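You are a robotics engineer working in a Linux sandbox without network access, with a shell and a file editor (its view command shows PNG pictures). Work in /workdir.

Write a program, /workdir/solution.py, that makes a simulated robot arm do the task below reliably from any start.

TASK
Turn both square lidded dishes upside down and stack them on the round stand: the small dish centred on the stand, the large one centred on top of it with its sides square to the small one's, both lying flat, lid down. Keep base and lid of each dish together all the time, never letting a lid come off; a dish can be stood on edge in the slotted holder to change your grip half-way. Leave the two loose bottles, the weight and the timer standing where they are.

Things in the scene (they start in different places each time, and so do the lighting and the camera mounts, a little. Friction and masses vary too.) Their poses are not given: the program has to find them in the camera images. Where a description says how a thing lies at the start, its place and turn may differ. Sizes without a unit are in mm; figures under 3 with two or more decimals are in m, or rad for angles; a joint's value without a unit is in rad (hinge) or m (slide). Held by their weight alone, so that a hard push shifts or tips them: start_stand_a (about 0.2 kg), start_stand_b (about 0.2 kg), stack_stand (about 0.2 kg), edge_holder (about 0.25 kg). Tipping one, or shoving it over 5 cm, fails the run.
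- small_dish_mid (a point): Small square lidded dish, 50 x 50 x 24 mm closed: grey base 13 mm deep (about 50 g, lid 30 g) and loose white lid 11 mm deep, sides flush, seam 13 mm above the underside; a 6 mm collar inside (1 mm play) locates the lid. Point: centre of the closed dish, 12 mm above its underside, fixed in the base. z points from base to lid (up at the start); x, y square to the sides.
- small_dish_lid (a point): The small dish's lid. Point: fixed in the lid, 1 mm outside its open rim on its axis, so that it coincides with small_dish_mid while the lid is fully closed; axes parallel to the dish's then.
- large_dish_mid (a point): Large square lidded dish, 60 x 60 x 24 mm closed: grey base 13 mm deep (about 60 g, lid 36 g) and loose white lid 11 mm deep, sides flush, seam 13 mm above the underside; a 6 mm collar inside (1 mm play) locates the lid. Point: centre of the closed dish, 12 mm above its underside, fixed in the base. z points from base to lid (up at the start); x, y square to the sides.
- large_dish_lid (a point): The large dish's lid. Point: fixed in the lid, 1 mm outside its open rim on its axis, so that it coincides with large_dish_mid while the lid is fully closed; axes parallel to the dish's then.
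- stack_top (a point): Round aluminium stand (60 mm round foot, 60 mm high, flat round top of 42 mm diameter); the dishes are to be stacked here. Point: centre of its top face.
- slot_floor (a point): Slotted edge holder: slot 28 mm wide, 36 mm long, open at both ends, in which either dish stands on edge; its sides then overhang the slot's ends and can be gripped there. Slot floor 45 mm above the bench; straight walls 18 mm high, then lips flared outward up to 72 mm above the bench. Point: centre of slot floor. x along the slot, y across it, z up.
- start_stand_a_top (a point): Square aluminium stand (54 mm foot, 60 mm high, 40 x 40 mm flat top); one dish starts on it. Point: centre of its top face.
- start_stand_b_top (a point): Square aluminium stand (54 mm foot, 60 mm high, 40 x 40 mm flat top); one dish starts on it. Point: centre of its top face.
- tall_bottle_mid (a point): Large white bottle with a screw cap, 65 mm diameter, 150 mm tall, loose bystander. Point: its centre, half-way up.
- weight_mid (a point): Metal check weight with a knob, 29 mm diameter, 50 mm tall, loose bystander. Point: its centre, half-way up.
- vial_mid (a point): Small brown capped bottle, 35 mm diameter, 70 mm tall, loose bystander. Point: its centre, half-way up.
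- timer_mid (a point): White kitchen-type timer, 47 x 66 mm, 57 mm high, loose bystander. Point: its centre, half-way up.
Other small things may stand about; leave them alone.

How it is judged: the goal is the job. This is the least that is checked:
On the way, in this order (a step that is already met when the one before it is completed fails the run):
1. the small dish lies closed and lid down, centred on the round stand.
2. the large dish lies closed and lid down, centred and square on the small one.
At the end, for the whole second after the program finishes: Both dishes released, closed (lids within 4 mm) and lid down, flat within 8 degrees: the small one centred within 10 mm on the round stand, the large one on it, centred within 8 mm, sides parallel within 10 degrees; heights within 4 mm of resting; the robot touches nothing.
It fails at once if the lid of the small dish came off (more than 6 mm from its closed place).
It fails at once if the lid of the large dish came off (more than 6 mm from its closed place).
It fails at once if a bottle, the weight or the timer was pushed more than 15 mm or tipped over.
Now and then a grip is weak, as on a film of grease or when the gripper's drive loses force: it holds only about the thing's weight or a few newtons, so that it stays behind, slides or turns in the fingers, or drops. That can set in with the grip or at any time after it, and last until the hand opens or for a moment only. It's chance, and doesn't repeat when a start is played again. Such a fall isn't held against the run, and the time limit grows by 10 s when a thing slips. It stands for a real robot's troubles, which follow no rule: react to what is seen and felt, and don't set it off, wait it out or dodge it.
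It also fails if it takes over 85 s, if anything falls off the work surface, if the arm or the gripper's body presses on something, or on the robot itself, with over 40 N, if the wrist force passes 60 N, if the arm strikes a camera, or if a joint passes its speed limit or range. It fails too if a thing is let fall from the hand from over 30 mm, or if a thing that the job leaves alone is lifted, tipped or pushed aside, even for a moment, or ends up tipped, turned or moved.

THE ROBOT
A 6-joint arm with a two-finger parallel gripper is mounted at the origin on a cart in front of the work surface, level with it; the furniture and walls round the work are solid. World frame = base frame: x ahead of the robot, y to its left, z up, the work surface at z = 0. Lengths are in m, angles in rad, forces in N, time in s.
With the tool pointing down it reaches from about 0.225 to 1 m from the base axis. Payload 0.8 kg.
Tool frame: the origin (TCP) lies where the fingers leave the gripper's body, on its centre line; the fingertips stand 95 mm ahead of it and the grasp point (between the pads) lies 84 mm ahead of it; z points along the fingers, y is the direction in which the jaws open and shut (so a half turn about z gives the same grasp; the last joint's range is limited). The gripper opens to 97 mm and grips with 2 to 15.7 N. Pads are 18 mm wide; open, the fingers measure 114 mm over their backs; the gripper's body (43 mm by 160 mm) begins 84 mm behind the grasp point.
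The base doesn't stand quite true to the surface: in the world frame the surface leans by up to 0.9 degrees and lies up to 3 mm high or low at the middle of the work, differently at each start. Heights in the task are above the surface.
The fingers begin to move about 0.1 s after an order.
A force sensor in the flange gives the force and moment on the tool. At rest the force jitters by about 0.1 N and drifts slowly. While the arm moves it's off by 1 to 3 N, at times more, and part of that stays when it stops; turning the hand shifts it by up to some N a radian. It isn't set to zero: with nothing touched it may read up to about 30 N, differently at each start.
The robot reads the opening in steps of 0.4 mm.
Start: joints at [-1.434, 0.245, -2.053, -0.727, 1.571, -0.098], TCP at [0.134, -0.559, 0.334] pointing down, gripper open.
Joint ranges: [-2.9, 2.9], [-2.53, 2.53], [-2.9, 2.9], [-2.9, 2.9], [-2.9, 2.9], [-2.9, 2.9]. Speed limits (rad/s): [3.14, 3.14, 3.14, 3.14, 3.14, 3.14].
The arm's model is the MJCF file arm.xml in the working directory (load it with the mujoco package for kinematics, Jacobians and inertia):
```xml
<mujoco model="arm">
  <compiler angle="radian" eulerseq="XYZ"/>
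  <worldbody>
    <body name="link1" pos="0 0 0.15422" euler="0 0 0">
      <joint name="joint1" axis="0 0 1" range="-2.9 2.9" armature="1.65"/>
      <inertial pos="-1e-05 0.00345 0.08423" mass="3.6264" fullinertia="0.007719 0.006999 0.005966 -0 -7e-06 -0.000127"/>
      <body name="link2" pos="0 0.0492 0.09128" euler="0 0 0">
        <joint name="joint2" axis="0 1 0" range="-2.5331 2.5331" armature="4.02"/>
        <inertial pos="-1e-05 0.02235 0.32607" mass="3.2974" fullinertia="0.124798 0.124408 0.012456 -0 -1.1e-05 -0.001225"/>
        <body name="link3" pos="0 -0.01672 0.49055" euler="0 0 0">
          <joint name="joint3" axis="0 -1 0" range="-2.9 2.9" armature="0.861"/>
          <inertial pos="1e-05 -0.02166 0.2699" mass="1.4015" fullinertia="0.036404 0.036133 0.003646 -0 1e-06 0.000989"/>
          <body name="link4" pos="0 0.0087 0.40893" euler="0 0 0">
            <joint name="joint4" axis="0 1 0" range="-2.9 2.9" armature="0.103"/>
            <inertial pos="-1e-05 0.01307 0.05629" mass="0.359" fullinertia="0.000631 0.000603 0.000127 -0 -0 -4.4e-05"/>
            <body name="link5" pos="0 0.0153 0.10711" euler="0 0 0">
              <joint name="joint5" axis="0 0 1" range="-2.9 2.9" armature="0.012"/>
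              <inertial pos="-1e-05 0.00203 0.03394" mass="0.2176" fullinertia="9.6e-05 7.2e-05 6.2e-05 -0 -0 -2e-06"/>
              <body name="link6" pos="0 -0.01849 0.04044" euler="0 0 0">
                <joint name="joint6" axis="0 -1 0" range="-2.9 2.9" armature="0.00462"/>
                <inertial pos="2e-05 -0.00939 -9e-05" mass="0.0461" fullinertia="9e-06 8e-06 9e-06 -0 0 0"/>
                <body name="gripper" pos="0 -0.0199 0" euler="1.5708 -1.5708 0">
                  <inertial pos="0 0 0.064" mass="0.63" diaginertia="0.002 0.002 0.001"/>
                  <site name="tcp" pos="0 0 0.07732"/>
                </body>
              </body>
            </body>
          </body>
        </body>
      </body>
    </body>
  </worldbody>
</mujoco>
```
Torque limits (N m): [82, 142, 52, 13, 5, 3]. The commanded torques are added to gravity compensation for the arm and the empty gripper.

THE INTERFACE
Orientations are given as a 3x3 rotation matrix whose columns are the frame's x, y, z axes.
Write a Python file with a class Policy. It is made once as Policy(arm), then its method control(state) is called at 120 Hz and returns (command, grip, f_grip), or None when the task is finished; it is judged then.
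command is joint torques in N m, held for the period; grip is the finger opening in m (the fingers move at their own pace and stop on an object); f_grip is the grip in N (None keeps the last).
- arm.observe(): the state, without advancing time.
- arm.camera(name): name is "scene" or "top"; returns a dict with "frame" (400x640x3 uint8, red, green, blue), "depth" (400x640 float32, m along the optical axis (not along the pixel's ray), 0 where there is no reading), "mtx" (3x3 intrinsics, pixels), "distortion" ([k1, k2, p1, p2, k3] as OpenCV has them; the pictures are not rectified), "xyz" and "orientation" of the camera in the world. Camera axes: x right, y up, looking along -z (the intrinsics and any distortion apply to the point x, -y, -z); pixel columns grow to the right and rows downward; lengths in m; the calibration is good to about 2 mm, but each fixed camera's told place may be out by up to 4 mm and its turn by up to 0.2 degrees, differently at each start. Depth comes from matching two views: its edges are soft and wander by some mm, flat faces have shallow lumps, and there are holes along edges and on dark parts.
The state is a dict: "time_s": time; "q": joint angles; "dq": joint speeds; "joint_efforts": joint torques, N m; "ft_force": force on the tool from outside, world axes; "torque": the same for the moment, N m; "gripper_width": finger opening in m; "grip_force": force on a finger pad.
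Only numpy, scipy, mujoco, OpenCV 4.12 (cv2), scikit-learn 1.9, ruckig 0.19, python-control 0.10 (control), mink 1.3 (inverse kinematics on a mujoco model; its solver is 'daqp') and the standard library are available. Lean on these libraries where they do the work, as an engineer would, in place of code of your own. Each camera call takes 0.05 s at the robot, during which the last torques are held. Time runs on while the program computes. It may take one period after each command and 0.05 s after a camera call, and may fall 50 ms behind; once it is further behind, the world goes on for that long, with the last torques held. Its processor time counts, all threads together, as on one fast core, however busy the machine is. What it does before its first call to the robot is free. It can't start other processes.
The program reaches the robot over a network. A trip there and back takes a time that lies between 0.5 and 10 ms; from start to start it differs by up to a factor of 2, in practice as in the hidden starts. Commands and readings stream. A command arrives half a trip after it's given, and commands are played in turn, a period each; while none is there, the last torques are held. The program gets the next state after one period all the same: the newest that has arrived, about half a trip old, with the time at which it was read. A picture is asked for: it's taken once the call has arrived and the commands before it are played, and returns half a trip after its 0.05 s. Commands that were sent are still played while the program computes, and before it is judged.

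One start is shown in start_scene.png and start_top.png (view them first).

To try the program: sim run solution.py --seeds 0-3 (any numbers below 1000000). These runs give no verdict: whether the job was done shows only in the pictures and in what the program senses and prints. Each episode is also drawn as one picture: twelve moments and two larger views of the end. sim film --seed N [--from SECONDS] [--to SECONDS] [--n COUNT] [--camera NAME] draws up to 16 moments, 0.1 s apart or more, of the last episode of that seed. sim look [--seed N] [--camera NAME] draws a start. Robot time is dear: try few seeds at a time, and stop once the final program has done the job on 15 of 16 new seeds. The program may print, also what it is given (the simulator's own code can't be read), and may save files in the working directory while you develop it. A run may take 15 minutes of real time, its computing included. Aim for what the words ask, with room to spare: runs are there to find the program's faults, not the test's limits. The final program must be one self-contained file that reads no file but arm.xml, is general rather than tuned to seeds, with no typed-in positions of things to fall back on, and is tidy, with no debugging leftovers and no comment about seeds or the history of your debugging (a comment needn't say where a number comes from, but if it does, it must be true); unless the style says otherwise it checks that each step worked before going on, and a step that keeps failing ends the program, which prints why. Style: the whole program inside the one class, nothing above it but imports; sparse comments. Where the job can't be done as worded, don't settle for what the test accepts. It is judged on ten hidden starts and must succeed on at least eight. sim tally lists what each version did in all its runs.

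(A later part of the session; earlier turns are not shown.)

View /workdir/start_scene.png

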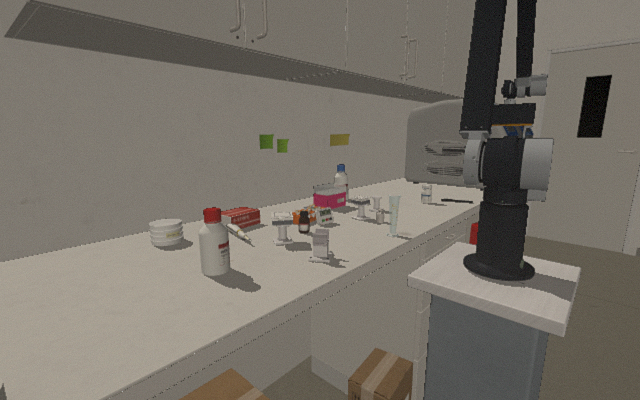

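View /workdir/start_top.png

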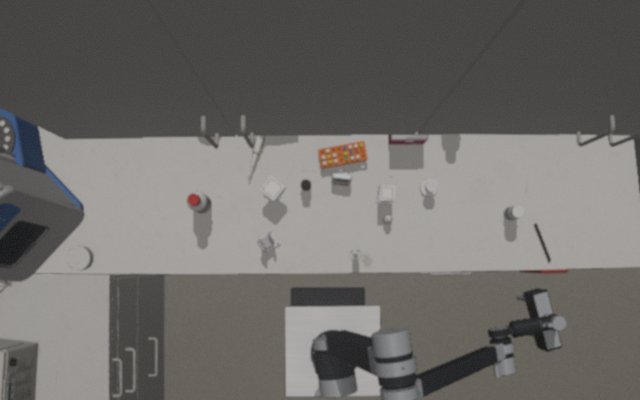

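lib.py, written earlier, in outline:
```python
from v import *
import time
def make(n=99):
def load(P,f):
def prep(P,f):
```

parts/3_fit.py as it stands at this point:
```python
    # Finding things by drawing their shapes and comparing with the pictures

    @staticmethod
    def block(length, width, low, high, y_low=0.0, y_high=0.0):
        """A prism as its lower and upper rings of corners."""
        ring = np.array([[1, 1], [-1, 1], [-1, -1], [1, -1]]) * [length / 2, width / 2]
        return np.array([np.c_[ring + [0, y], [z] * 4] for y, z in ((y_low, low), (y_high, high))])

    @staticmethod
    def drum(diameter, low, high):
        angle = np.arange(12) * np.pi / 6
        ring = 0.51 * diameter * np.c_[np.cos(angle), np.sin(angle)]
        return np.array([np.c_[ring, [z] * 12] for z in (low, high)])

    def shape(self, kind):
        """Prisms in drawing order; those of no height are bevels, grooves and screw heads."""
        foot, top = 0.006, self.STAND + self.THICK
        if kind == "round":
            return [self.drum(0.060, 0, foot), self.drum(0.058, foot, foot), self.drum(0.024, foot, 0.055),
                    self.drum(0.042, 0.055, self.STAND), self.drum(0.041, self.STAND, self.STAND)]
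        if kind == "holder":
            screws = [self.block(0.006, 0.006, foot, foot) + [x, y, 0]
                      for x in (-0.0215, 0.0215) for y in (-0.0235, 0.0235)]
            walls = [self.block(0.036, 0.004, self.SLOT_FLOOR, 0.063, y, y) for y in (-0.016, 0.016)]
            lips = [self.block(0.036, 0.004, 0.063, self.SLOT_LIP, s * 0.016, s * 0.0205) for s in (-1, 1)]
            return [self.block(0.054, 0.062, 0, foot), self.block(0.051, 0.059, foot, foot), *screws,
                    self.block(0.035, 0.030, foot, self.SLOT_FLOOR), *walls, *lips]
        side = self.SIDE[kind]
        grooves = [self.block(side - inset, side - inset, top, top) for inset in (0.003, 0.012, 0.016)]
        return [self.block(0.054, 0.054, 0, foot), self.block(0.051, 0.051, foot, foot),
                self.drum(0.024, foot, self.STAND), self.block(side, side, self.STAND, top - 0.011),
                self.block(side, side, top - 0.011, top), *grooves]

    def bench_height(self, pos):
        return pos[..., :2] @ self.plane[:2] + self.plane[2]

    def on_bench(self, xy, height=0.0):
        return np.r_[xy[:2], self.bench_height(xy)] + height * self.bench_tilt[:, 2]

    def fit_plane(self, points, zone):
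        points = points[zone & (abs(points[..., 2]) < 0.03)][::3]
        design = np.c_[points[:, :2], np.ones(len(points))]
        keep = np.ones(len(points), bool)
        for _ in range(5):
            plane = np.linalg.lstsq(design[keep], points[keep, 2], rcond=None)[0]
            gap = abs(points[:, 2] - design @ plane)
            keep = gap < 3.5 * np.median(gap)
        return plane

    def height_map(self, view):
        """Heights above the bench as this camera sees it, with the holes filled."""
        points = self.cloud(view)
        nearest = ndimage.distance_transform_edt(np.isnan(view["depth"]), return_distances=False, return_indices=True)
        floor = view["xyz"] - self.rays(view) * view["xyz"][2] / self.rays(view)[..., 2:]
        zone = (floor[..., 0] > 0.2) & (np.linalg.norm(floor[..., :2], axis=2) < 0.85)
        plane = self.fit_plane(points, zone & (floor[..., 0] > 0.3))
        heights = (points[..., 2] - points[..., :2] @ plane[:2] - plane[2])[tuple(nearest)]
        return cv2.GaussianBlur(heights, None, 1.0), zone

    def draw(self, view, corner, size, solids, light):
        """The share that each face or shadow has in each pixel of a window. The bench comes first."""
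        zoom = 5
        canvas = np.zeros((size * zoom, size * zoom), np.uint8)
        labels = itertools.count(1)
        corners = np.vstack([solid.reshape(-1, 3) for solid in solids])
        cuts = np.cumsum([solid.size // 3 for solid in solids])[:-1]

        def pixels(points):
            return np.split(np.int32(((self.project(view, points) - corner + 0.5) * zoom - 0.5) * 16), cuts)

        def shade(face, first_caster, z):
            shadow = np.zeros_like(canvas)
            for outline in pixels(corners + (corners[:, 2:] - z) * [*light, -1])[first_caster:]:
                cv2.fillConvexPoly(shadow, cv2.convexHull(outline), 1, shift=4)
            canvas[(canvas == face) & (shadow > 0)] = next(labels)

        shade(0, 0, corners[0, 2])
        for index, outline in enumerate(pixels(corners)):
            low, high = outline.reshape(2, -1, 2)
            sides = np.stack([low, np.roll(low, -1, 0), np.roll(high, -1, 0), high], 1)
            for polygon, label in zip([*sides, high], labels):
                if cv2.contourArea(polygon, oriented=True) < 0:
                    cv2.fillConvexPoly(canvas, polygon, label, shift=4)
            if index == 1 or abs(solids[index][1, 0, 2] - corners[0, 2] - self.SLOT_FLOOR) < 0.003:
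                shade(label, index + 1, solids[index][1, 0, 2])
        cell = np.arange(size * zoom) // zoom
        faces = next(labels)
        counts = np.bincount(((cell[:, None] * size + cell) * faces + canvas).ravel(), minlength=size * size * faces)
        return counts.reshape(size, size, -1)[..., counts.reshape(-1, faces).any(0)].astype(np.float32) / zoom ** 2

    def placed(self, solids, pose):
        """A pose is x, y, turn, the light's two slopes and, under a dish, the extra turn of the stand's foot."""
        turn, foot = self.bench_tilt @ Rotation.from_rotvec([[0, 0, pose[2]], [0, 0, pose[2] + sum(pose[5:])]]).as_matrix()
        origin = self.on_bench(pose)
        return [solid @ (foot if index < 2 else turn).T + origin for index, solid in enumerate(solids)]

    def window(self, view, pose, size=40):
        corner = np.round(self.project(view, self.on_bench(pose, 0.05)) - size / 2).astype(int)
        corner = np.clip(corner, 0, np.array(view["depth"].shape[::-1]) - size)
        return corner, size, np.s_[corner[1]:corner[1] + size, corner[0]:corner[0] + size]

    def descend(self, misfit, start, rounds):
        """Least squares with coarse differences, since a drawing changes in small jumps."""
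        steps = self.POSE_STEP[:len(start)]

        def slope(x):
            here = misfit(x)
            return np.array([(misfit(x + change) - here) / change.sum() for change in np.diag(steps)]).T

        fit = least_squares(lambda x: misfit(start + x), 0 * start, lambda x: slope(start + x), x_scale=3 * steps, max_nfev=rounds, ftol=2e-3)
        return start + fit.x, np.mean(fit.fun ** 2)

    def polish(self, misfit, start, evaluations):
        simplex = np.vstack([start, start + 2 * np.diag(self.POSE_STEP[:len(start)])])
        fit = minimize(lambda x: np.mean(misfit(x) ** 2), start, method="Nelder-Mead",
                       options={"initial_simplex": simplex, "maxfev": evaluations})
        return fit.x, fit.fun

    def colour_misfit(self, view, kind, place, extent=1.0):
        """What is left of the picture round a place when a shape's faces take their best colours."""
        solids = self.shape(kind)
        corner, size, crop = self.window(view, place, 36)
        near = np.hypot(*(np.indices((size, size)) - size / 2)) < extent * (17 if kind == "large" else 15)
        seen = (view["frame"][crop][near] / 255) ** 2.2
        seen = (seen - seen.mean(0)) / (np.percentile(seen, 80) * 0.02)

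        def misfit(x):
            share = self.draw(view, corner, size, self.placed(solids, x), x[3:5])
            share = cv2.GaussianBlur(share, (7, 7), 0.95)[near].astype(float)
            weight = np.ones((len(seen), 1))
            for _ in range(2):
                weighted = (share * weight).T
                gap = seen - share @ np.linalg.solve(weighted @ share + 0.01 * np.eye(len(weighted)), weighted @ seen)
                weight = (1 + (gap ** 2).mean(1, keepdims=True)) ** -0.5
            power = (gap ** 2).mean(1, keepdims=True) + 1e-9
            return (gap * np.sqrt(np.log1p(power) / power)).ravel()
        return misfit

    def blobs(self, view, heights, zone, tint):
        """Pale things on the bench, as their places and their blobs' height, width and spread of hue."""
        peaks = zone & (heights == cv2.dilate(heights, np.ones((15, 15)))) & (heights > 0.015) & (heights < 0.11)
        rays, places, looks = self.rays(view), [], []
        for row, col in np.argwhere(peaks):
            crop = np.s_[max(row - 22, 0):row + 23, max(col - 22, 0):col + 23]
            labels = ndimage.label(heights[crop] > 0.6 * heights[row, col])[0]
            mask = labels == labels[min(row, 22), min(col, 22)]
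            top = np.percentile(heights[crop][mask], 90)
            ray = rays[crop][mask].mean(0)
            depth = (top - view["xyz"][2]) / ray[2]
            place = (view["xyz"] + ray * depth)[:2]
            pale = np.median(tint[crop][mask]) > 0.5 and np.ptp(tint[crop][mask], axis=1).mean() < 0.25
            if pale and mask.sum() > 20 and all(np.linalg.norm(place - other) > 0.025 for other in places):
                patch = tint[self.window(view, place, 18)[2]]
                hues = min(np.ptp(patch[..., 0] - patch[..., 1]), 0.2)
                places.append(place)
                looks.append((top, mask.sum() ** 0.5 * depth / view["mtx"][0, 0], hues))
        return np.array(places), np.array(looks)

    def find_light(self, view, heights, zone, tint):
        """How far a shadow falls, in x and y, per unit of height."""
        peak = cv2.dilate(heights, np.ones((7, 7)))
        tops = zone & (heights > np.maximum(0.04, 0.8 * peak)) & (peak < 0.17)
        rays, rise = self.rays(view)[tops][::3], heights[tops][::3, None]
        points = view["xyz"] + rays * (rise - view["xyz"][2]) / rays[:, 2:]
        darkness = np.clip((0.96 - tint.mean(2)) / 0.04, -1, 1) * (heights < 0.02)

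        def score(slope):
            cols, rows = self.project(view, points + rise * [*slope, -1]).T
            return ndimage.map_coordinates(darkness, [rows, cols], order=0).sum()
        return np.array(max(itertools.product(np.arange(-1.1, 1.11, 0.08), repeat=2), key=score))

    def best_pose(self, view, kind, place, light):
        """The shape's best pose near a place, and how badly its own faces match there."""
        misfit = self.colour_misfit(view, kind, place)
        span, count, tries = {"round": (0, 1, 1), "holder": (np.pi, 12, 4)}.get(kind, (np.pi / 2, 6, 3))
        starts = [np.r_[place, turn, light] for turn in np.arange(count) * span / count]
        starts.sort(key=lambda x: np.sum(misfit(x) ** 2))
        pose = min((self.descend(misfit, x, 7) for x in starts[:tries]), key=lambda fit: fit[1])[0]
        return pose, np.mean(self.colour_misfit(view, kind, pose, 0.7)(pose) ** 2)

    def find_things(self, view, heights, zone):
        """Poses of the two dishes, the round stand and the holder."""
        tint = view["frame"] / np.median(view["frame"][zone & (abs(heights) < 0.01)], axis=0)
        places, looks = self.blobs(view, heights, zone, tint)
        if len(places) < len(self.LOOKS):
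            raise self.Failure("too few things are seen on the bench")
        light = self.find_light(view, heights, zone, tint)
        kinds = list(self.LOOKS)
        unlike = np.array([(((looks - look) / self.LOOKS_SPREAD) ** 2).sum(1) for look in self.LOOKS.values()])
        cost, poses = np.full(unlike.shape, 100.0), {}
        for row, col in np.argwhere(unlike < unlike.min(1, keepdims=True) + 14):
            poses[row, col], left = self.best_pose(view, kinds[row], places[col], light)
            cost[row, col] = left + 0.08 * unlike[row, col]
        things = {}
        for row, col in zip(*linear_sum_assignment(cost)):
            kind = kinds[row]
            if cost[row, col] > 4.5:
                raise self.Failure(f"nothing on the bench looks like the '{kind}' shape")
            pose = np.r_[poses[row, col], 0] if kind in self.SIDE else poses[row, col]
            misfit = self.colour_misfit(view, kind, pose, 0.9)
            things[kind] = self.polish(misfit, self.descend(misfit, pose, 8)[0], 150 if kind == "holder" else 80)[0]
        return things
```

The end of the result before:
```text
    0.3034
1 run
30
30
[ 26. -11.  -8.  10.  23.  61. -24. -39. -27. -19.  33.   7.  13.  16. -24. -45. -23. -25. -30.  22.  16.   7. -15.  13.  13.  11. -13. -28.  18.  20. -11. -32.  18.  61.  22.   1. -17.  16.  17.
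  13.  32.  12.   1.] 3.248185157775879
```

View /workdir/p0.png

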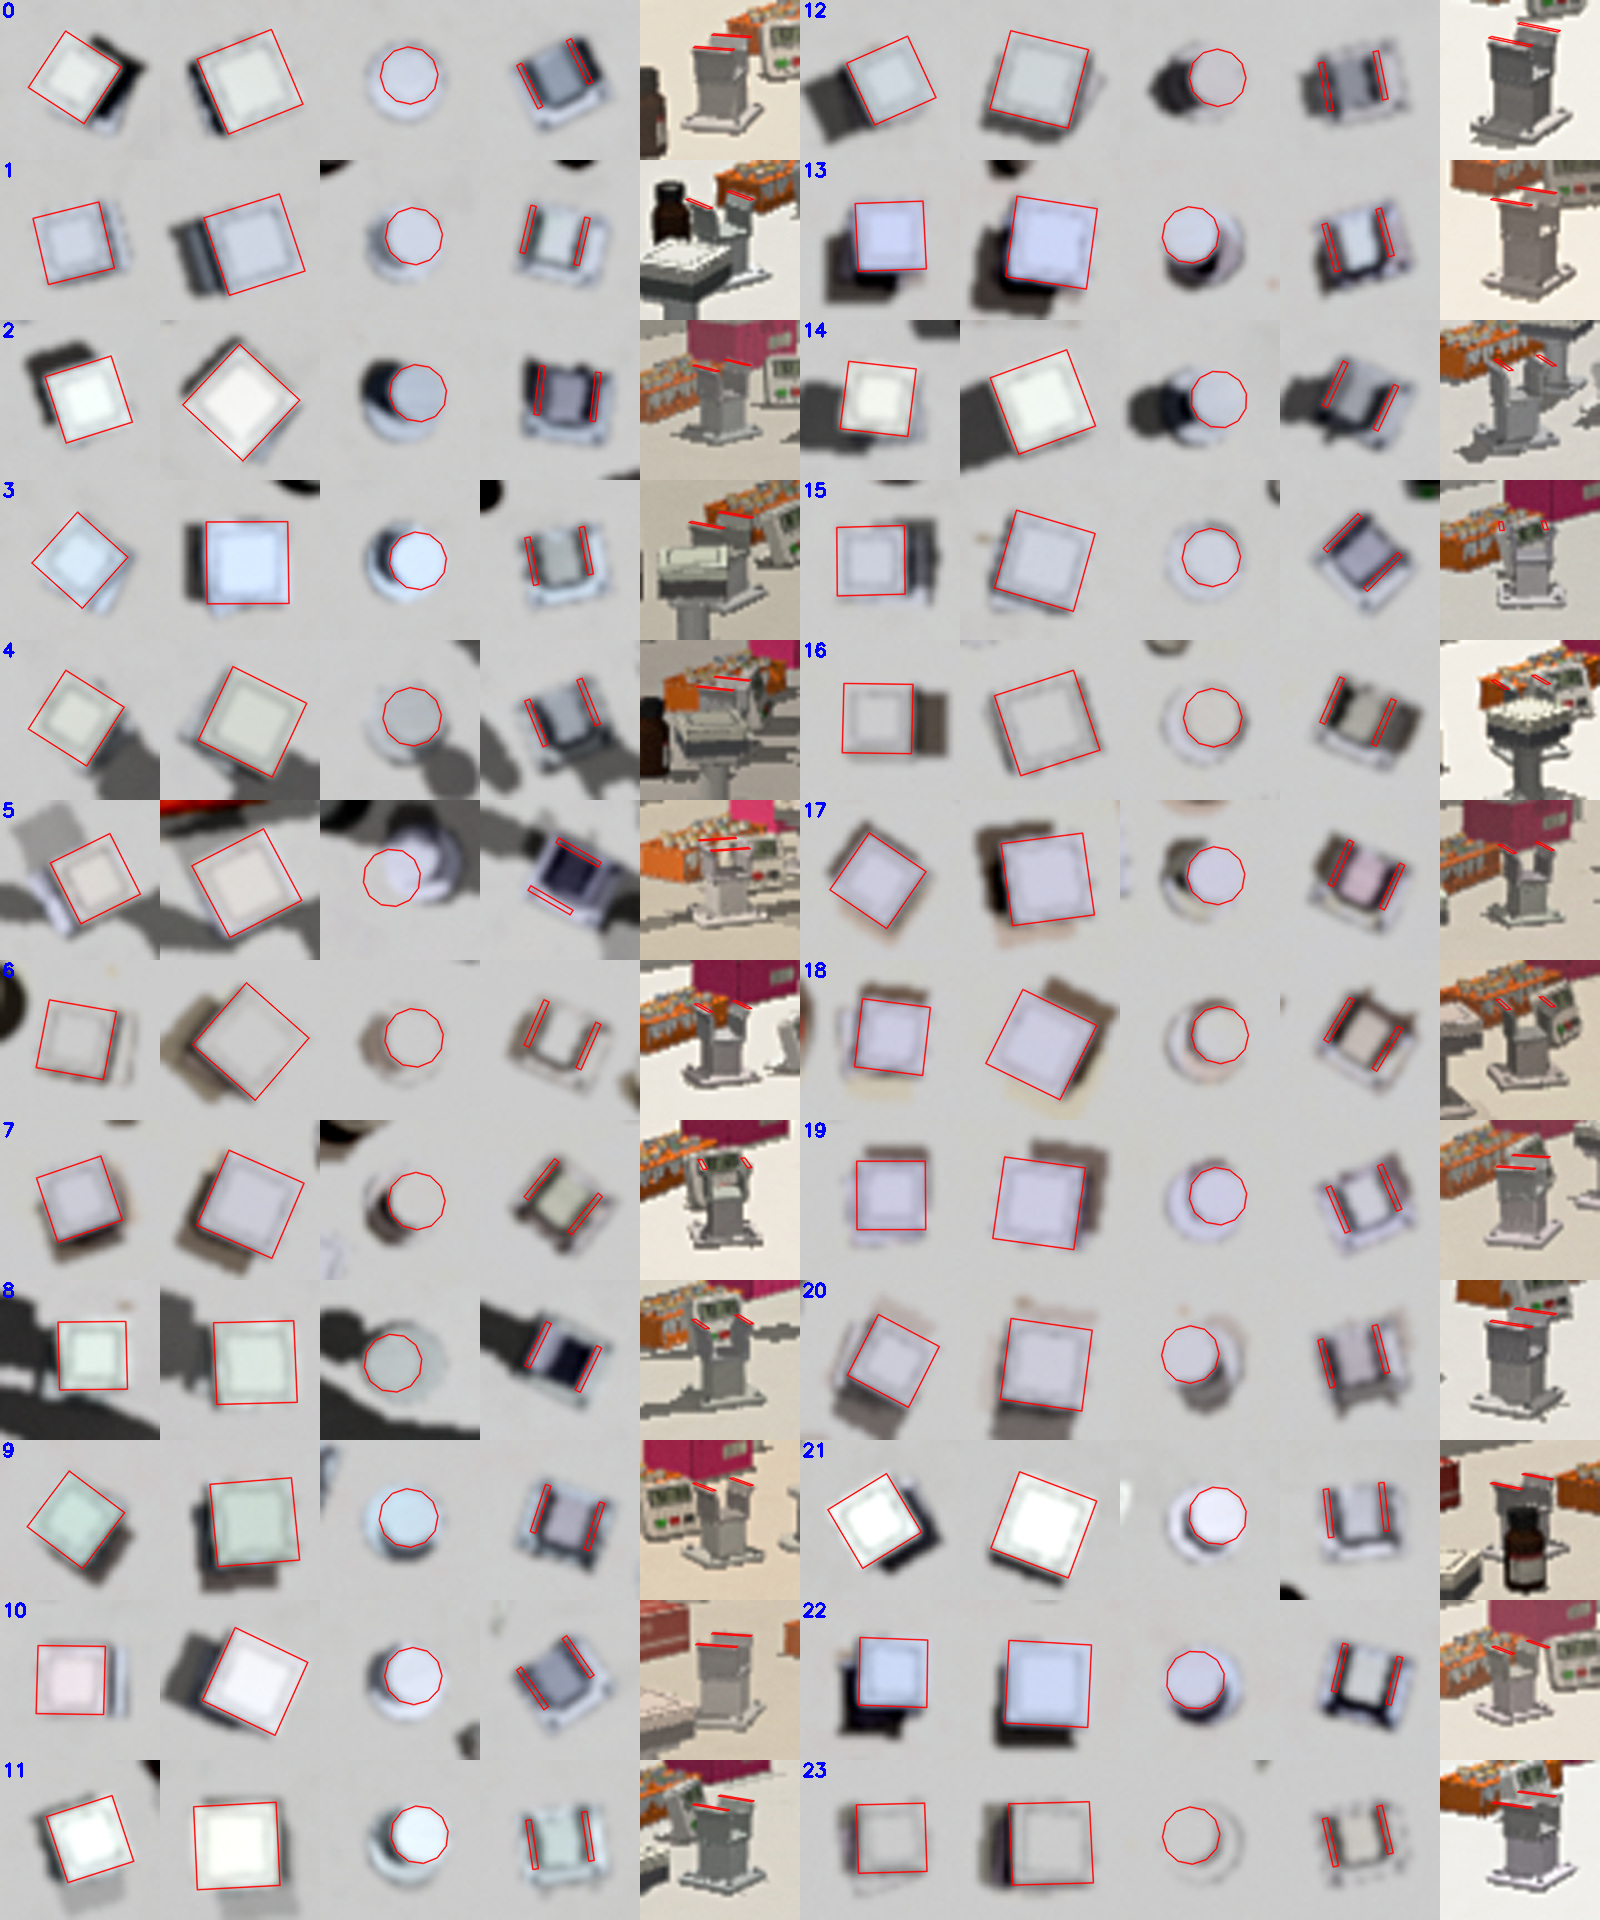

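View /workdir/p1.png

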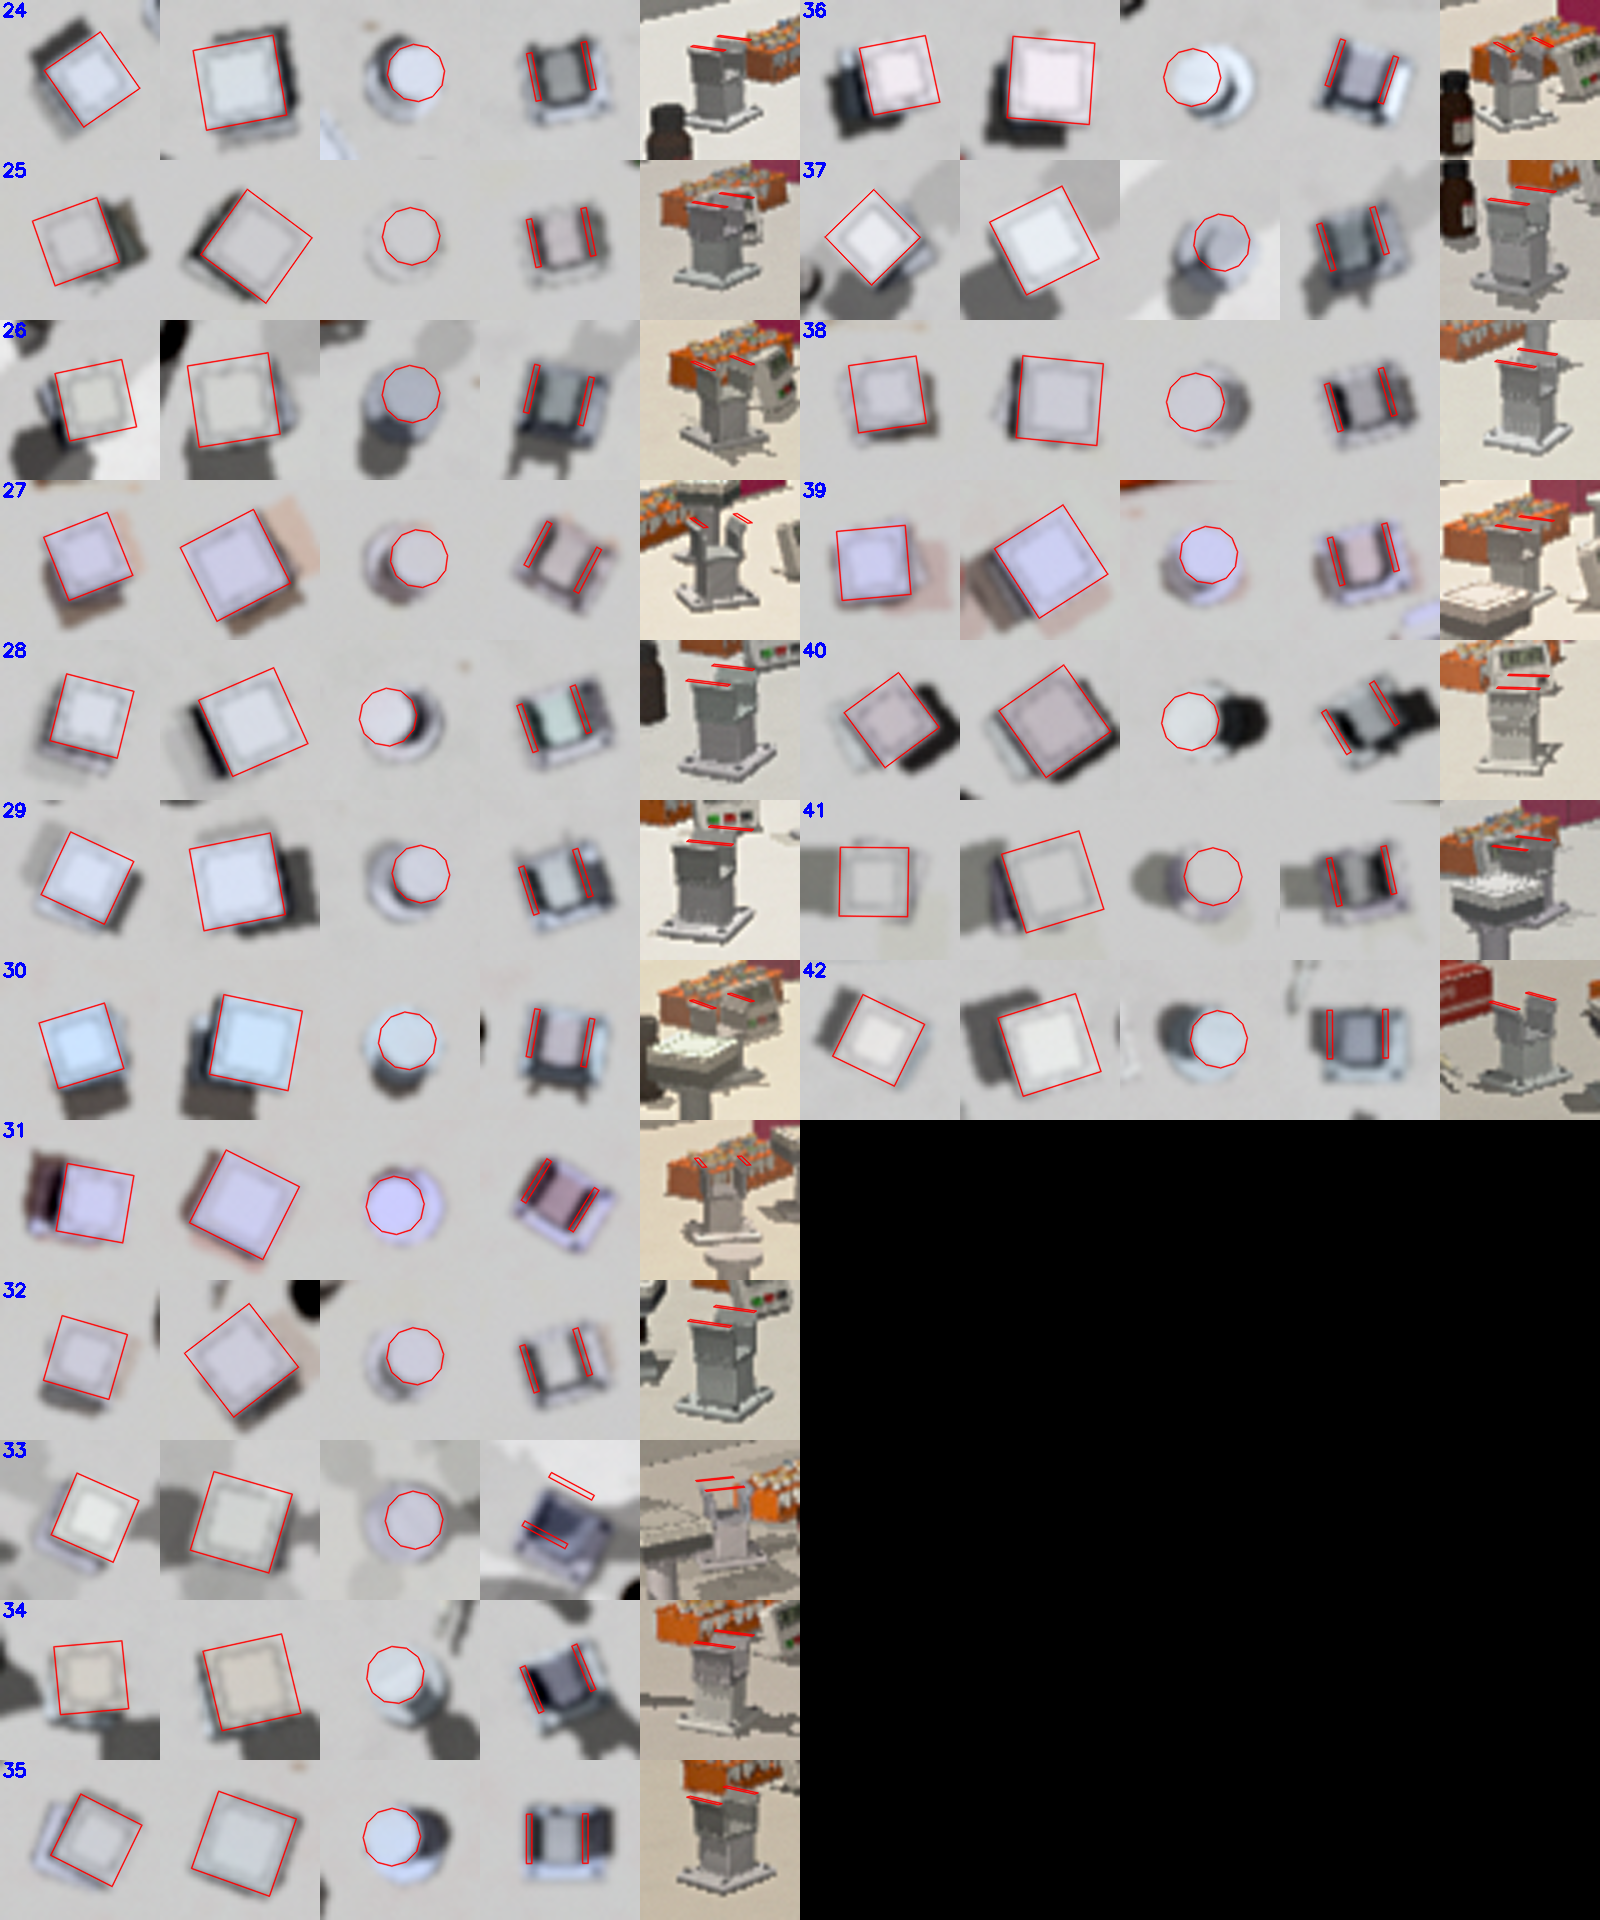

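```bash
cd /workdir; cp data/things.pkl data/things0.pkl; python - <<'E'
s=open('parts/3_fit.py').read()
a=s.index("    def colour_misfit");b=s.index("    def blobs")
s=s[:a]+'''    def colour_misfit(self, view, kind, place, extent=1.0):
        """What is left of the picture round a place when a shape's faces take their best colours.

        Only fine detail is compared, so the shadows of other things count just along their edges.
        """
        solids = self.shape(kind)
        corner, size, crop = self.window(view, place, 38)
        near = np.hypot(*(np.indices((size, size)) - size / 2)) < extent * (17 if kind == "large" else 15)

        def detail(image):
            return (image - cv2.GaussianBlur(image, (7, 7), self.HP))[near].astype(float)

        seen = (view["frame"][crop] / 255) ** 2.2
        seen = detail(seen) / (np.percentile(seen, 80) * self.SC)

        def misfit(x):
            share = self.draw(view, corner, size, self.placed(solids, x), x[3:5])
            share = detail(cv2.GaussianBlur(share, (7, 7), 0.95))
            weight = np.ones((len(seen), 1))
            for _ in range(2):
                weighted = (share * weight).T
                gap = seen - share @ np.linalg.solve(weighted @ share + self.RIDGE * np.eye(len(weighted)), weighted @ seen)
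                weight = (1 + (gap ** 2).mean(1, keepdims=True)) ** -0.5
            power = (gap ** 2).mean(1, keepdims=True) + 1e-9
            return np.r_[(gap * np.sqrt(np.log1p(power) / power)).ravel(), (x[:2] - place[:2]) * self.PRI]
        return misfit

'''+s[b:]
s=s.replace("misfit = self.colour_misfit(view, kind, pose, 0.9)","misfit = self.colour_misfit(view, kind, places[col], 0.95)")
open('parts/3_fit.py','w').write(s)
E
cat > t11.py <<'E'
from lib import *
from multiprocessing import Pool
TH=pickle.load(open('data/things0.pkl','rb'))
def setup(i):
    P=make();P.find_things=lambda *a:TH[i][0];P.map_obstacles=lambda *a:0;V=prep(P,ALL[i]);v=V['top'];h,z=P.height_map(v);tint=v['frame']/np.median(v['frame'][z&(abs(h)<.01)],0)
    pl,lk=P.blobs(v,h,z,tint);return P,V,{k:pl[np.argmin(np.linalg.norm(pl-x[:2],axis=1))] for k,x in TH[i][0].items()},P.find_light(v,h,z,tint)
CFG=[(1.5,.008,.003,1000),(1.5,.015,.003,1000),(1.5,.015,.03,1000),(2.5,.015,.01,1000),(1.0,.006,.003,1000)]
def work(i):
    P,V,pl,l=setup(i);o=[]
    for P.HP,P.SC,P.RIDGE,P.PRI in CFG:
        r=[]
        for k in pl:
            x,left=P.best_pose(V['top'],k,pl[k],l);x=np.r_[x,0] if k in P.SIDE else x
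            m=P.colour_misfit(V['top'],k,pl[k],.95);x,c=P.polish(m,P.descend(m,x,8)[0],100);ref=TH[i][0][k];per=180 if k=='holder' else 90
            alt=P.descend(m,x+np.pi/2*np.eye(len(x))[2],12)[1] if k=='holder' else 0
            r.append((np.linalg.norm(x[:2]-ref[:2])*1e3,0 if k=='round' else (np.degrees(x[2]-ref[2])+per/2)%per-per/2,np.linalg.norm(x[:2]-pl[k])*1e3,left,alt/c))
        o.append(r)
    return o
if __name__=='__main__':
    R=np.array(Pool(4).map(work,range(len(ALL))))
    for c in range(len(CFG)):
        print(CFG[c],'med d',np.median(R[:,c,:,0],0),'left med/max',np.median(R[:,c,:,3],0),R[:,c,:,3].max(0),'alt',np.sort(R[:,c,3,4])[:6])
        for i,k in np.argwhere((R[:,c,:,0]>2.5)|(abs(R[:,c,:,1])>4)|np.isin(np.arange(len(ALL)),(5,33))[:,None]&(np.arange(4)>1)):print('    ',i,k,R[i,c,k])
E
time OMP_NUM_THREADS=1 python t11.py
```

```text
(1.5, 0.008, 0.003, 1000) med d [0.58 0.46 0.56 0.5 ] left med/max [1.4  1.26 1.09 1.5 ] [2.44 2.04 2.52 2.48] alt [0.99 1.03 1.23 1.24 1.41 1.55]
     1 3 [ 7.79 88.77  1.23  2.38  1.03]
     3 0 [ 2.98 26.05  4.14  1.94  0.  ]
     4 1 [4.67 0.24 1.69 1.51 0.  ]
     5 0 [8.41 4.31 0.92 2.29 0.  ]
     5 2 [20.    0.    2.8   2.31  0.  ]
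     5 3 [  7.47 -87.3    8.6    1.99   1.23]
     8 0 [1.27 5.89 3.12 2.26 0.  ]
     15 2 [5.94 0.   1.27 1.36 0.  ]
     21 3 [ 4.28 -5.27  0.49  1.67  1.41]
     22 1 [3.27 0.89 3.17 2.04 0.  ]
     23 0 [4.86 0.1  1.82 1.66 0.  ]
     25 1 [ 3.68 -0.65  2.72  1.48  0.  ]
     33 2 [0.75 0.   1.35 1.11 0.  ]
     33 3 [4.71 2.5  0.64 1.55 0.99]
     35 3 [ 3.36 -0.02  0.89  0.98  2.25]
     37 2 [4.88 0.   3.2  1.67 0.  ]
(1.5, 0.015, 0.003, 1000) med d [0.55 0.41 0.72 0.52] left med/max [0.73 0.64 0.52 0.78] [1.51 1.24 1.6  1.57] alt [1.03 1.16 1.21 1.35 1.4  1.76]
     1 3 [ 7.16 -0.9   0.64  1.57  1.03]
     2 0 [4.77 2.11 3.01 1.3  0.  ]
     4 1 [4.98 0.09 1.35 0.78 0.  ]
     5 0 [8.77 3.13 1.13 1.41 0.  ]
     5 2 [20.1   0.    2.8   1.29  0.  ]
     5 3 [  7.48 -86.54   8.6    1.19   1.21]
     6 0 [ 2.65 -1.1   6.5   0.78  0.  ]
     14 2 [7.26 0.   0.8  1.   0.  ]
     15 2 [3.92 0.   1.12 0.67 0.  ]
     21 3 [ 3.14 -2.66  1.4   0.94  1.4 ]
     22 1 [3.05 0.4  3.3  1.24 0.  ]
     22 2 [7.92 0.   3.4  1.6  0.  ]
     23 0 [4.4  0.23 2.3  0.92 0.  ]
     29 0 [ 5.31 -5.05  0.48  1.04  0.  ]
     32 0 [ 1.12 -4.3   1.99  0.57  0.  ]
     33 2 [0.47 0.   1.09 0.52 0.  ]
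     33 3 [7.56 4.07 2.36 0.92 1.16]
     36 2 [3.32 0.   2.74 0.96 0.  ]
     37 2 [4.64 0.   3.07 0.96 0.  ]
(1.5, 0.015, 0.03, 1000) med d [0.54 0.39 0.45 0.56] left med/max [0.76 0.64 0.53 0.8 ] [1.59 1.23 1.4  1.61] alt [1.05 1.23 1.23 1.32 1.41 1.79]
     1 3 [ 7.15 88.42  0.75  1.56  1.05]
     3 0 [ 3.27 27.07  3.88  1.18  0.  ]
     4 1 [ 6.18 -1.69  1.41  0.91  0.  ]
     5 0 [8.28 3.1  1.03 1.5  0.  ]
     5 2 [19.88  0.    4.51  1.32  0.  ]
     5 3 [  7.1  -86.26   8.23   1.29   1.23]
     6 0 [5.03 0.63 3.64 0.98 0.  ]
     8 0 [0.83 4.23 2.88 1.48 0.  ]
     11 0 [ 6.27 -1.6   4.31  1.59  0.  ]
     22 1 [2.73 1.24 3.5  1.23 0.  ]
     23 0 [3.6  1.8  3.83 0.94 0.  ]
     33 2 [0.2  0.   0.85 0.54 0.  ]
     33 3 [  7.18 -83.83   4.24   1.04   1.23]
     35 3 [ 3.46 -1.36  0.6   0.48  2.63]
     36 2 [6.59 0.   5.64 1.15 0.  ]
     37 2 [3.3  0.   2.2  1.09 0.  ]
(2.5, 0.015, 0.01, 1000) med d [0.58 0.4  0.51 0.42] left med/max [0.91 0.77 0.66 0.97] [1.82 1.37 1.98 1.93] alt [0.86 1.18 1.37 1.44 1.8  1.86]
     3 0 [ 3.17 26.05  3.98  1.36  0.  ]
     4 1 [4.82 0.18 1.78 1.   0.  ]
     5 2 [19.92  0.    3.09  1.74  0.  ]
     5 3 [  7.22 -86.33   8.35   1.51   1.18]
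     8 0 [0.46 4.64 2.59 1.69 0.  ]
     21 3 [ 3.18 -2.39  1.46  1.18  1.44]
     23 0 [3.33 2.63 4.1  1.11 0.  ]
     28 2 [3.2  0.   2.11 1.47 0.  ]
     33 2 [0.89 0.   1.39 0.7  0.  ]
     33 3 [10.6   4.05  5.4   1.11  0.86]
     35 3 [ 3.31 -0.21  0.9   0.62  2.81]
     37 2 [4.57 0.   3.31 1.28 0.  ]
(1.0, 0.006, 0.003, 1000) med d [0.66 0.47 0.6  0.58] left med/max [1.33 1.27 1.01 1.5 ] [2.38 2.   2.31 2.26] alt [1.04 1.04 1.11 1.2  1.25 1.33]
     1 3 [ 7.82 89.25  1.57  2.15  1.04]
     3 0 [4.61 0.83 2.81 1.89 0.  ]
     4 1 [ 5.79 -0.68  0.77  1.42  0.  ]
     5 0 [9.23 2.17 1.39 2.12 0.  ]
     5 2 [20.05  0.    3.19  1.87  0.  ]
     5 3 [  7.38 -86.1    8.51   1.92   1.25]
     6 0 [ 4.94 -1.02  3.74  1.43  0.  ]
     14 2 [6.71 0.   0.28 1.64 0.  ]
     15 2 [5.58 0.   0.91 1.33 0.  ]
     16 0 [3.6  0.2  2.51 1.26 0.  ]
     17 1 [ 3.66 -2.79  2.93  1.87  0.  ]
     20 0 [5.75 0.65 2.08 1.85 0.  ]
     21 3 [ 3.49 -2.44  1.44  1.58  1.33]
     22 1 [ 4.27 -3.33  3.85  1.92  0.  ]
     22 2 [6.71 0.   2.33 2.31 0.  ]
     23 0 [3.62 1.6  3.68 1.45 0.  ]
     27 3 [ 2.57 -3.    2.68  1.32  1.46]
     33 2 [0.46 0.   1.11 1.01 0.  ]
     33 3 [5.1  1.39 0.11 1.48 1.04]
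     36 2 [6.72 0.   5.77 1.69 0.  ]
     37 2 [3.   0.   1.58 1.53 0.  ]
     39 3 [ 8.63 -5.2   1.9   2.26  1.11]
     40 2 [6.29 0.   0.49 1.49 0.  ]

real	1m32.402s
user	4m57.467s
sys	0m0.890s
```

```bash
cd /workdir; python - <<'E'
s=open('parts/3_fit.py').read()
a=s.index("    def colour_misfit");b=s.index("    def blobs")
s=s[:a]+'''    def colour_misfit(self, view, kind, place):
        """What is left of the picture round a place when a shape's faces take their best colours.

        Mostly fine detail is compared, so that other things' shadows count mainly along their edges.
        """
        solids = self.shape(kind)
        middle = self.on_bench(place, 0.042)
        distance = (view["xyz"] - middle) @ view["orientation"][:, 2]
        radius = (0.053 if kind == "large" else 0.047) * view["mtx"][0, 0] / distance
        if view["name"] == "top":
            blur, noise, leak = 0.95, self.SC, self.LEAK
        else:
            blur, noise, leak, radius = 0.6, self.SC2, self.LEAK2, radius * 1.2
        corner, size, crop = self.window(view, middle, 2 * int(radius) + 6)
        hidden = np.uint8(view["depth"][crop] < distance - (0.07 if view["name"] == "scene" else 0.12))
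        near = (np.hypot(*(np.indices((size, size)) - size / 2)) < radius) & (cv2.dilate(hidden, np.ones((7, 7))) == 0)

        def detail(image):
            return (image - (1 - leak) * cv2.GaussianBlur(image, (7, 7), 2.0))[near].astype(float)

        seen = (view["frame"][crop] / 255) ** 2.2
        seen = detail(seen - seen.mean((0, 1))) / (np.percentile(seen, 80) * noise)

        def misfit(x):
            share = self.draw(view, corner, size, self.placed(solids, x), x[3:5])
            share = detail(cv2.GaussianBlur(share, (5, 5), blur))
            weight = np.ones((len(seen), 1))
            for _ in range(2):
                weighted = (share * weight).T
                gap = seen - share @ np.linalg.solve(weighted @ share + 0.01 * np.eye(len(weighted)), weighted @ seen)
                power = (gap ** 2).mean(1, keepdims=True) + 1e-9
                weight = (1 + power) ** -0.5
            return (gap * np.sqrt(np.log1p(power) / power)).ravel()
        return misfit

    def joint_misfit(self, views, kind, place):
        top, scene = (self.colour_misfit(view, kind, place) for view in views)
        return lambda x: np.r_[top(x), self.W * scene(x), (x[:2] - place) * self.PRI]

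'''+s[b:]
s=s.replace('''    def window(self, view, pose, size=40):
        corner = np.round(self.project(view, self.on_bench(pose, 0.05)) - size / 2).astype(int)''','''    def window(self, view, point, size):
        corner = np.round(self.project(view, point) - size / 2).astype(int)''').replace("self.window(view, place, 18)","self.window(view, self.on_bench(place, 0.05), 18)")
s=s.replace("        zoom = 5\n","        zoom = 5 if size <= 42 else 3\n")
s=s.replace("""        for index, outline in enumerate(pixels(corners)):
            low, high = outline.reshape(2, -1, 2)""","""        outlines = pixels(corners)
        for index in range(len(solids)):
            low, high = outlines[index].reshape(2, -1, 2)""") if 0 else s
s=s.replace("""            walls = [self.block(0.036, 0.004, self.SLOT_FLOOR, 0.063, y, y) for y in (-0.016, 0.016)]
            lips = [self.block(0.036, 0.004, 0.063, self.SLOT_LIP, s * 0.016, s * 0.0205) for s in (-1, 1)]
""","""            walls = [self.block(0.036, 0.004, low, high, s * 0.016, s * flare) for s in (-1, 1)
                     for low, high, flare in ((self.SLOT_FLOOR, 0.063, 0.016), (0.063, self.SLOT_LIP, 0.0205))]
""").replace("*walls, *lips]","*walls]")
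s=s.replace("""            share = self.draw(view, corner, size, self.placed(solids, x), x[3:5])
""","""            if kind == "holder" and self.heading(x[2] + np.pi / 2) @ (view["xyz"] - middle) < 0:
                x = np.r_[x[:2], x[2] + np.pi, x[3:]]  # the far wall is drawn first
            share = self.draw(view, corner, size, self.placed(solids, x), x[3:5])
""")
open('parts/3_fit.py','w').write(s)
E
cat > t12.py <<'E'
from t11 import *
from scipy.optimize import minimize
def pseudo(i):
    P,V,pl,l=setup(i);P.SC2=.04;P.LEAK2=.2
    if i<13:return V,pl,l,P.plane,P.bench_tilt
    ks=[k for k in pl if (i,k) not in((33,'holder'),(37,'round'))]
    def cost(x):
        v=P.shifted(V['scene'],np.r_[0,0,x[2],.76*x[0],.65*x[0],x[1]]+np.r_[.76*x[3],.65*x[3],0,0,0,0]) if len(x)>2 else P.shifted(V['scene'],np.r_[0,0,0,.76*x[0],.65*x[0],x[1]]);c=0
        for k in ks:
            P2=dict(V['scene']);m=MS[k]
            m[1].update(xyz=v['xyz'],orientation=v['orientation']);c+=np.sum(m[0](TH[i][0][k])**2)
        return c
    MS={}
    for k in ks:vv=dict(V['scene']);MS[k]=(P.colour_misfit(vv,k,pl[k]),vv)
    g=np.arange(-.012,.0121,.002);x=min(([a,b] for a in g for b in g),key=cost);x=np.r_[x,0,0]
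    x=minimize(cost,x,method='Nelder-Mead',options=dict(initial_simplex=np.vstack([x,x+np.eye(4)*.002]),maxfev=120)).x
    V['scene']=P.shifted(V['scene'],np.r_[.76*x[3],.65*x[3],x[2],.76*x[0],.65*x[0],x[1]]);return V,pl,l,P.plane,P.bench_tilt
if __name__=='__main__':
    pickle.dump(Pool(4).map(pseudo,range(len(ALL))),open('data/pseudo.pkl','wb'))
E
time OMP_NUM_THREADS=1 python t12.py
cat > t13.py <<'E'
from lib import *
from multiprocessing import Pool
import sys
TH=pickle.load(open('data/things0.pkl','rb'));PS=pickle.load(open('data/pseudo.pkl','rb'))
CFG=eval(sys.argv[1])
def work(i):
    P=make();V,pl,l,P.plane,P.bench_tilt=PS[i];o=[];Vs=(V['top'],V['scene'])
    for P.SC,P.LEAK,P.SC2,P.LEAK2,P.W,P.PRI in CFG:
        r=[]
        for k in pl:
            t=time.time();m=P.joint_misfit(Vs,k,pl[k])
            span,count,tries={"round":(0,1,1),"holder":(np.pi,12,4)}.get(k,(np.pi/2,6,3))
            st=sorted([np.r_[pl[k],y,l] for y in np.arange(count)*span/count],key=lambda x:np.sum(m(x)**2))
            x=min((P.descend(m,x,7) for x in st[:tries]),key=lambda f:f[1])[0];x=np.r_[x,0] if k in P.SIDE else x
            x,c=P.polish(m,P.descend(m,x,8)[0],100);ref=TH[i][0][k];per=180 if k=='holder' else 90;t=time.time()-t
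            alt=P.descend(m,x+np.pi/2*np.eye(len(x))[2],12)[1] if k=='holder' else 0
            r.append((np.linalg.norm(x[:2]-ref[:2])*1e3,0 if k=='round' else (np.degrees(x[2]-ref[2])+per/2)%per-per/2,np.linalg.norm(x[:2]-pl[k])*1e3,c,alt/c,t))
        o.append(r)
    return o
if __name__=='__main__':
    R=np.array(Pool(4).map(work,range(len(PS))))
    for c in range(len(CFG)):
        print(CFG[c],'med d',np.median(R[:,c,:,0],0),np.median(R[:13,c,:,0],0),'t',R[:,c,:,5].mean(0),'alt',np.sort(R[:,c,3,4])[:6])
        for i,k in np.argwhere((R[:,c,:,0]>2.5)|(abs(R[:,c,:,1])>4)|np.isin(np.arange(len(PS)),(5,33))[:,None]&(np.arange(4)>2)):print('    ',i,k,R[i,c,k,:5])
E
time OMP_NUM_THREADS=1 python t13.py "[(.012,.3,.04,.2,1,1500),(.015,.5,.06,.5,1,1500),(.012,.3,.04,.2,.5,1500)]"
```

```text
(0.012, 0.3, 0.04, 0.2, 1, 1500) med d [0.6  0.45 0.53 0.64] [1.22 0.53 0.65 0.39] t [0.82 0.72 0.42 0.96] alt [0.86 1.04 1.05 1.08 1.2  1.24]
     1 3 [9.76 0.49 3.07 2.11 1.05]
     4 0 [  4.82 -13.34   6.11   1.74   0.  ]
     5 2 [18.46  0.    4.52  1.82  0.  ]
     5 3 [  7.22 -86.27   8.35   2.27   1.04]
     9 0 [3.07 1.96 4.74 0.91 0.  ]
     10 0 [ 3.12 -1.39  1.04  1.07  0.  ]
     18 3 [ 3.65 88.64  3.12  2.04  0.86]
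     33 3 [11.15 89.63  6.7   1.53  1.08]
     34 0 [  0.96 -11.29   1.01   1.73   0.  ]
     37 2 [4.52 0.   2.94 1.53 0.  ]
     41 0 [ 0.53 -9.55  1.53  1.18  0.  ]
(0.015, 0.5, 0.06, 0.5, 1, 1500) med d [0.54 0.4  0.55 0.47] [1.05 0.55 0.61 0.47] t [0.7  0.7  0.42 0.93] alt [1.02 1.05 1.2  1.23 1.23 1.26]
     4 0 [ 2.58 -0.12  4.36  1.52  0.  ]
     5 2 [19.37  0.    3.89  1.7   0.  ]
     5 3 [  7.49 -86.67   8.63   2.02   1.05]
     9 1 [2.64 0.16 2.48 0.78 0.  ]
     10 0 [3.26 1.12 2.04 0.82 0.  ]
     33 3 [4.78 1.51 0.5  1.62 1.02]
     37 2 [3.43 0.   1.68 1.35 0.  ]
     41 0 [  0.54 -10.21   0.68   1.     0.  ]
(0.012, 0.3, 0.04, 0.2, 0.5, 1500) med d [0.53 0.35 0.45 0.58] [1.05 0.38 0.45 0.58] t [0.69 0.71 0.4  0.94] alt [1.04 1.09 1.36 1.39 1.43 1.46]
     5 2 [18.91  0.    4.14  1.04  0.  ]
     5 3 [  5.6  -87.58   6.63   1.17   1.04]
     23 1 [ 2.84 -1.12  2.17  0.75  0.  ]
     33 3 [10.14  3.44  4.95  0.94  1.09]
     36 2 [6.42 0.   5.46 0.32 0.  ]

real	0m24.098s
user	1m3.267s
sys	0m3.141s

real	1m47.337s
user	5m45.365s
sys	0m0.725s
```

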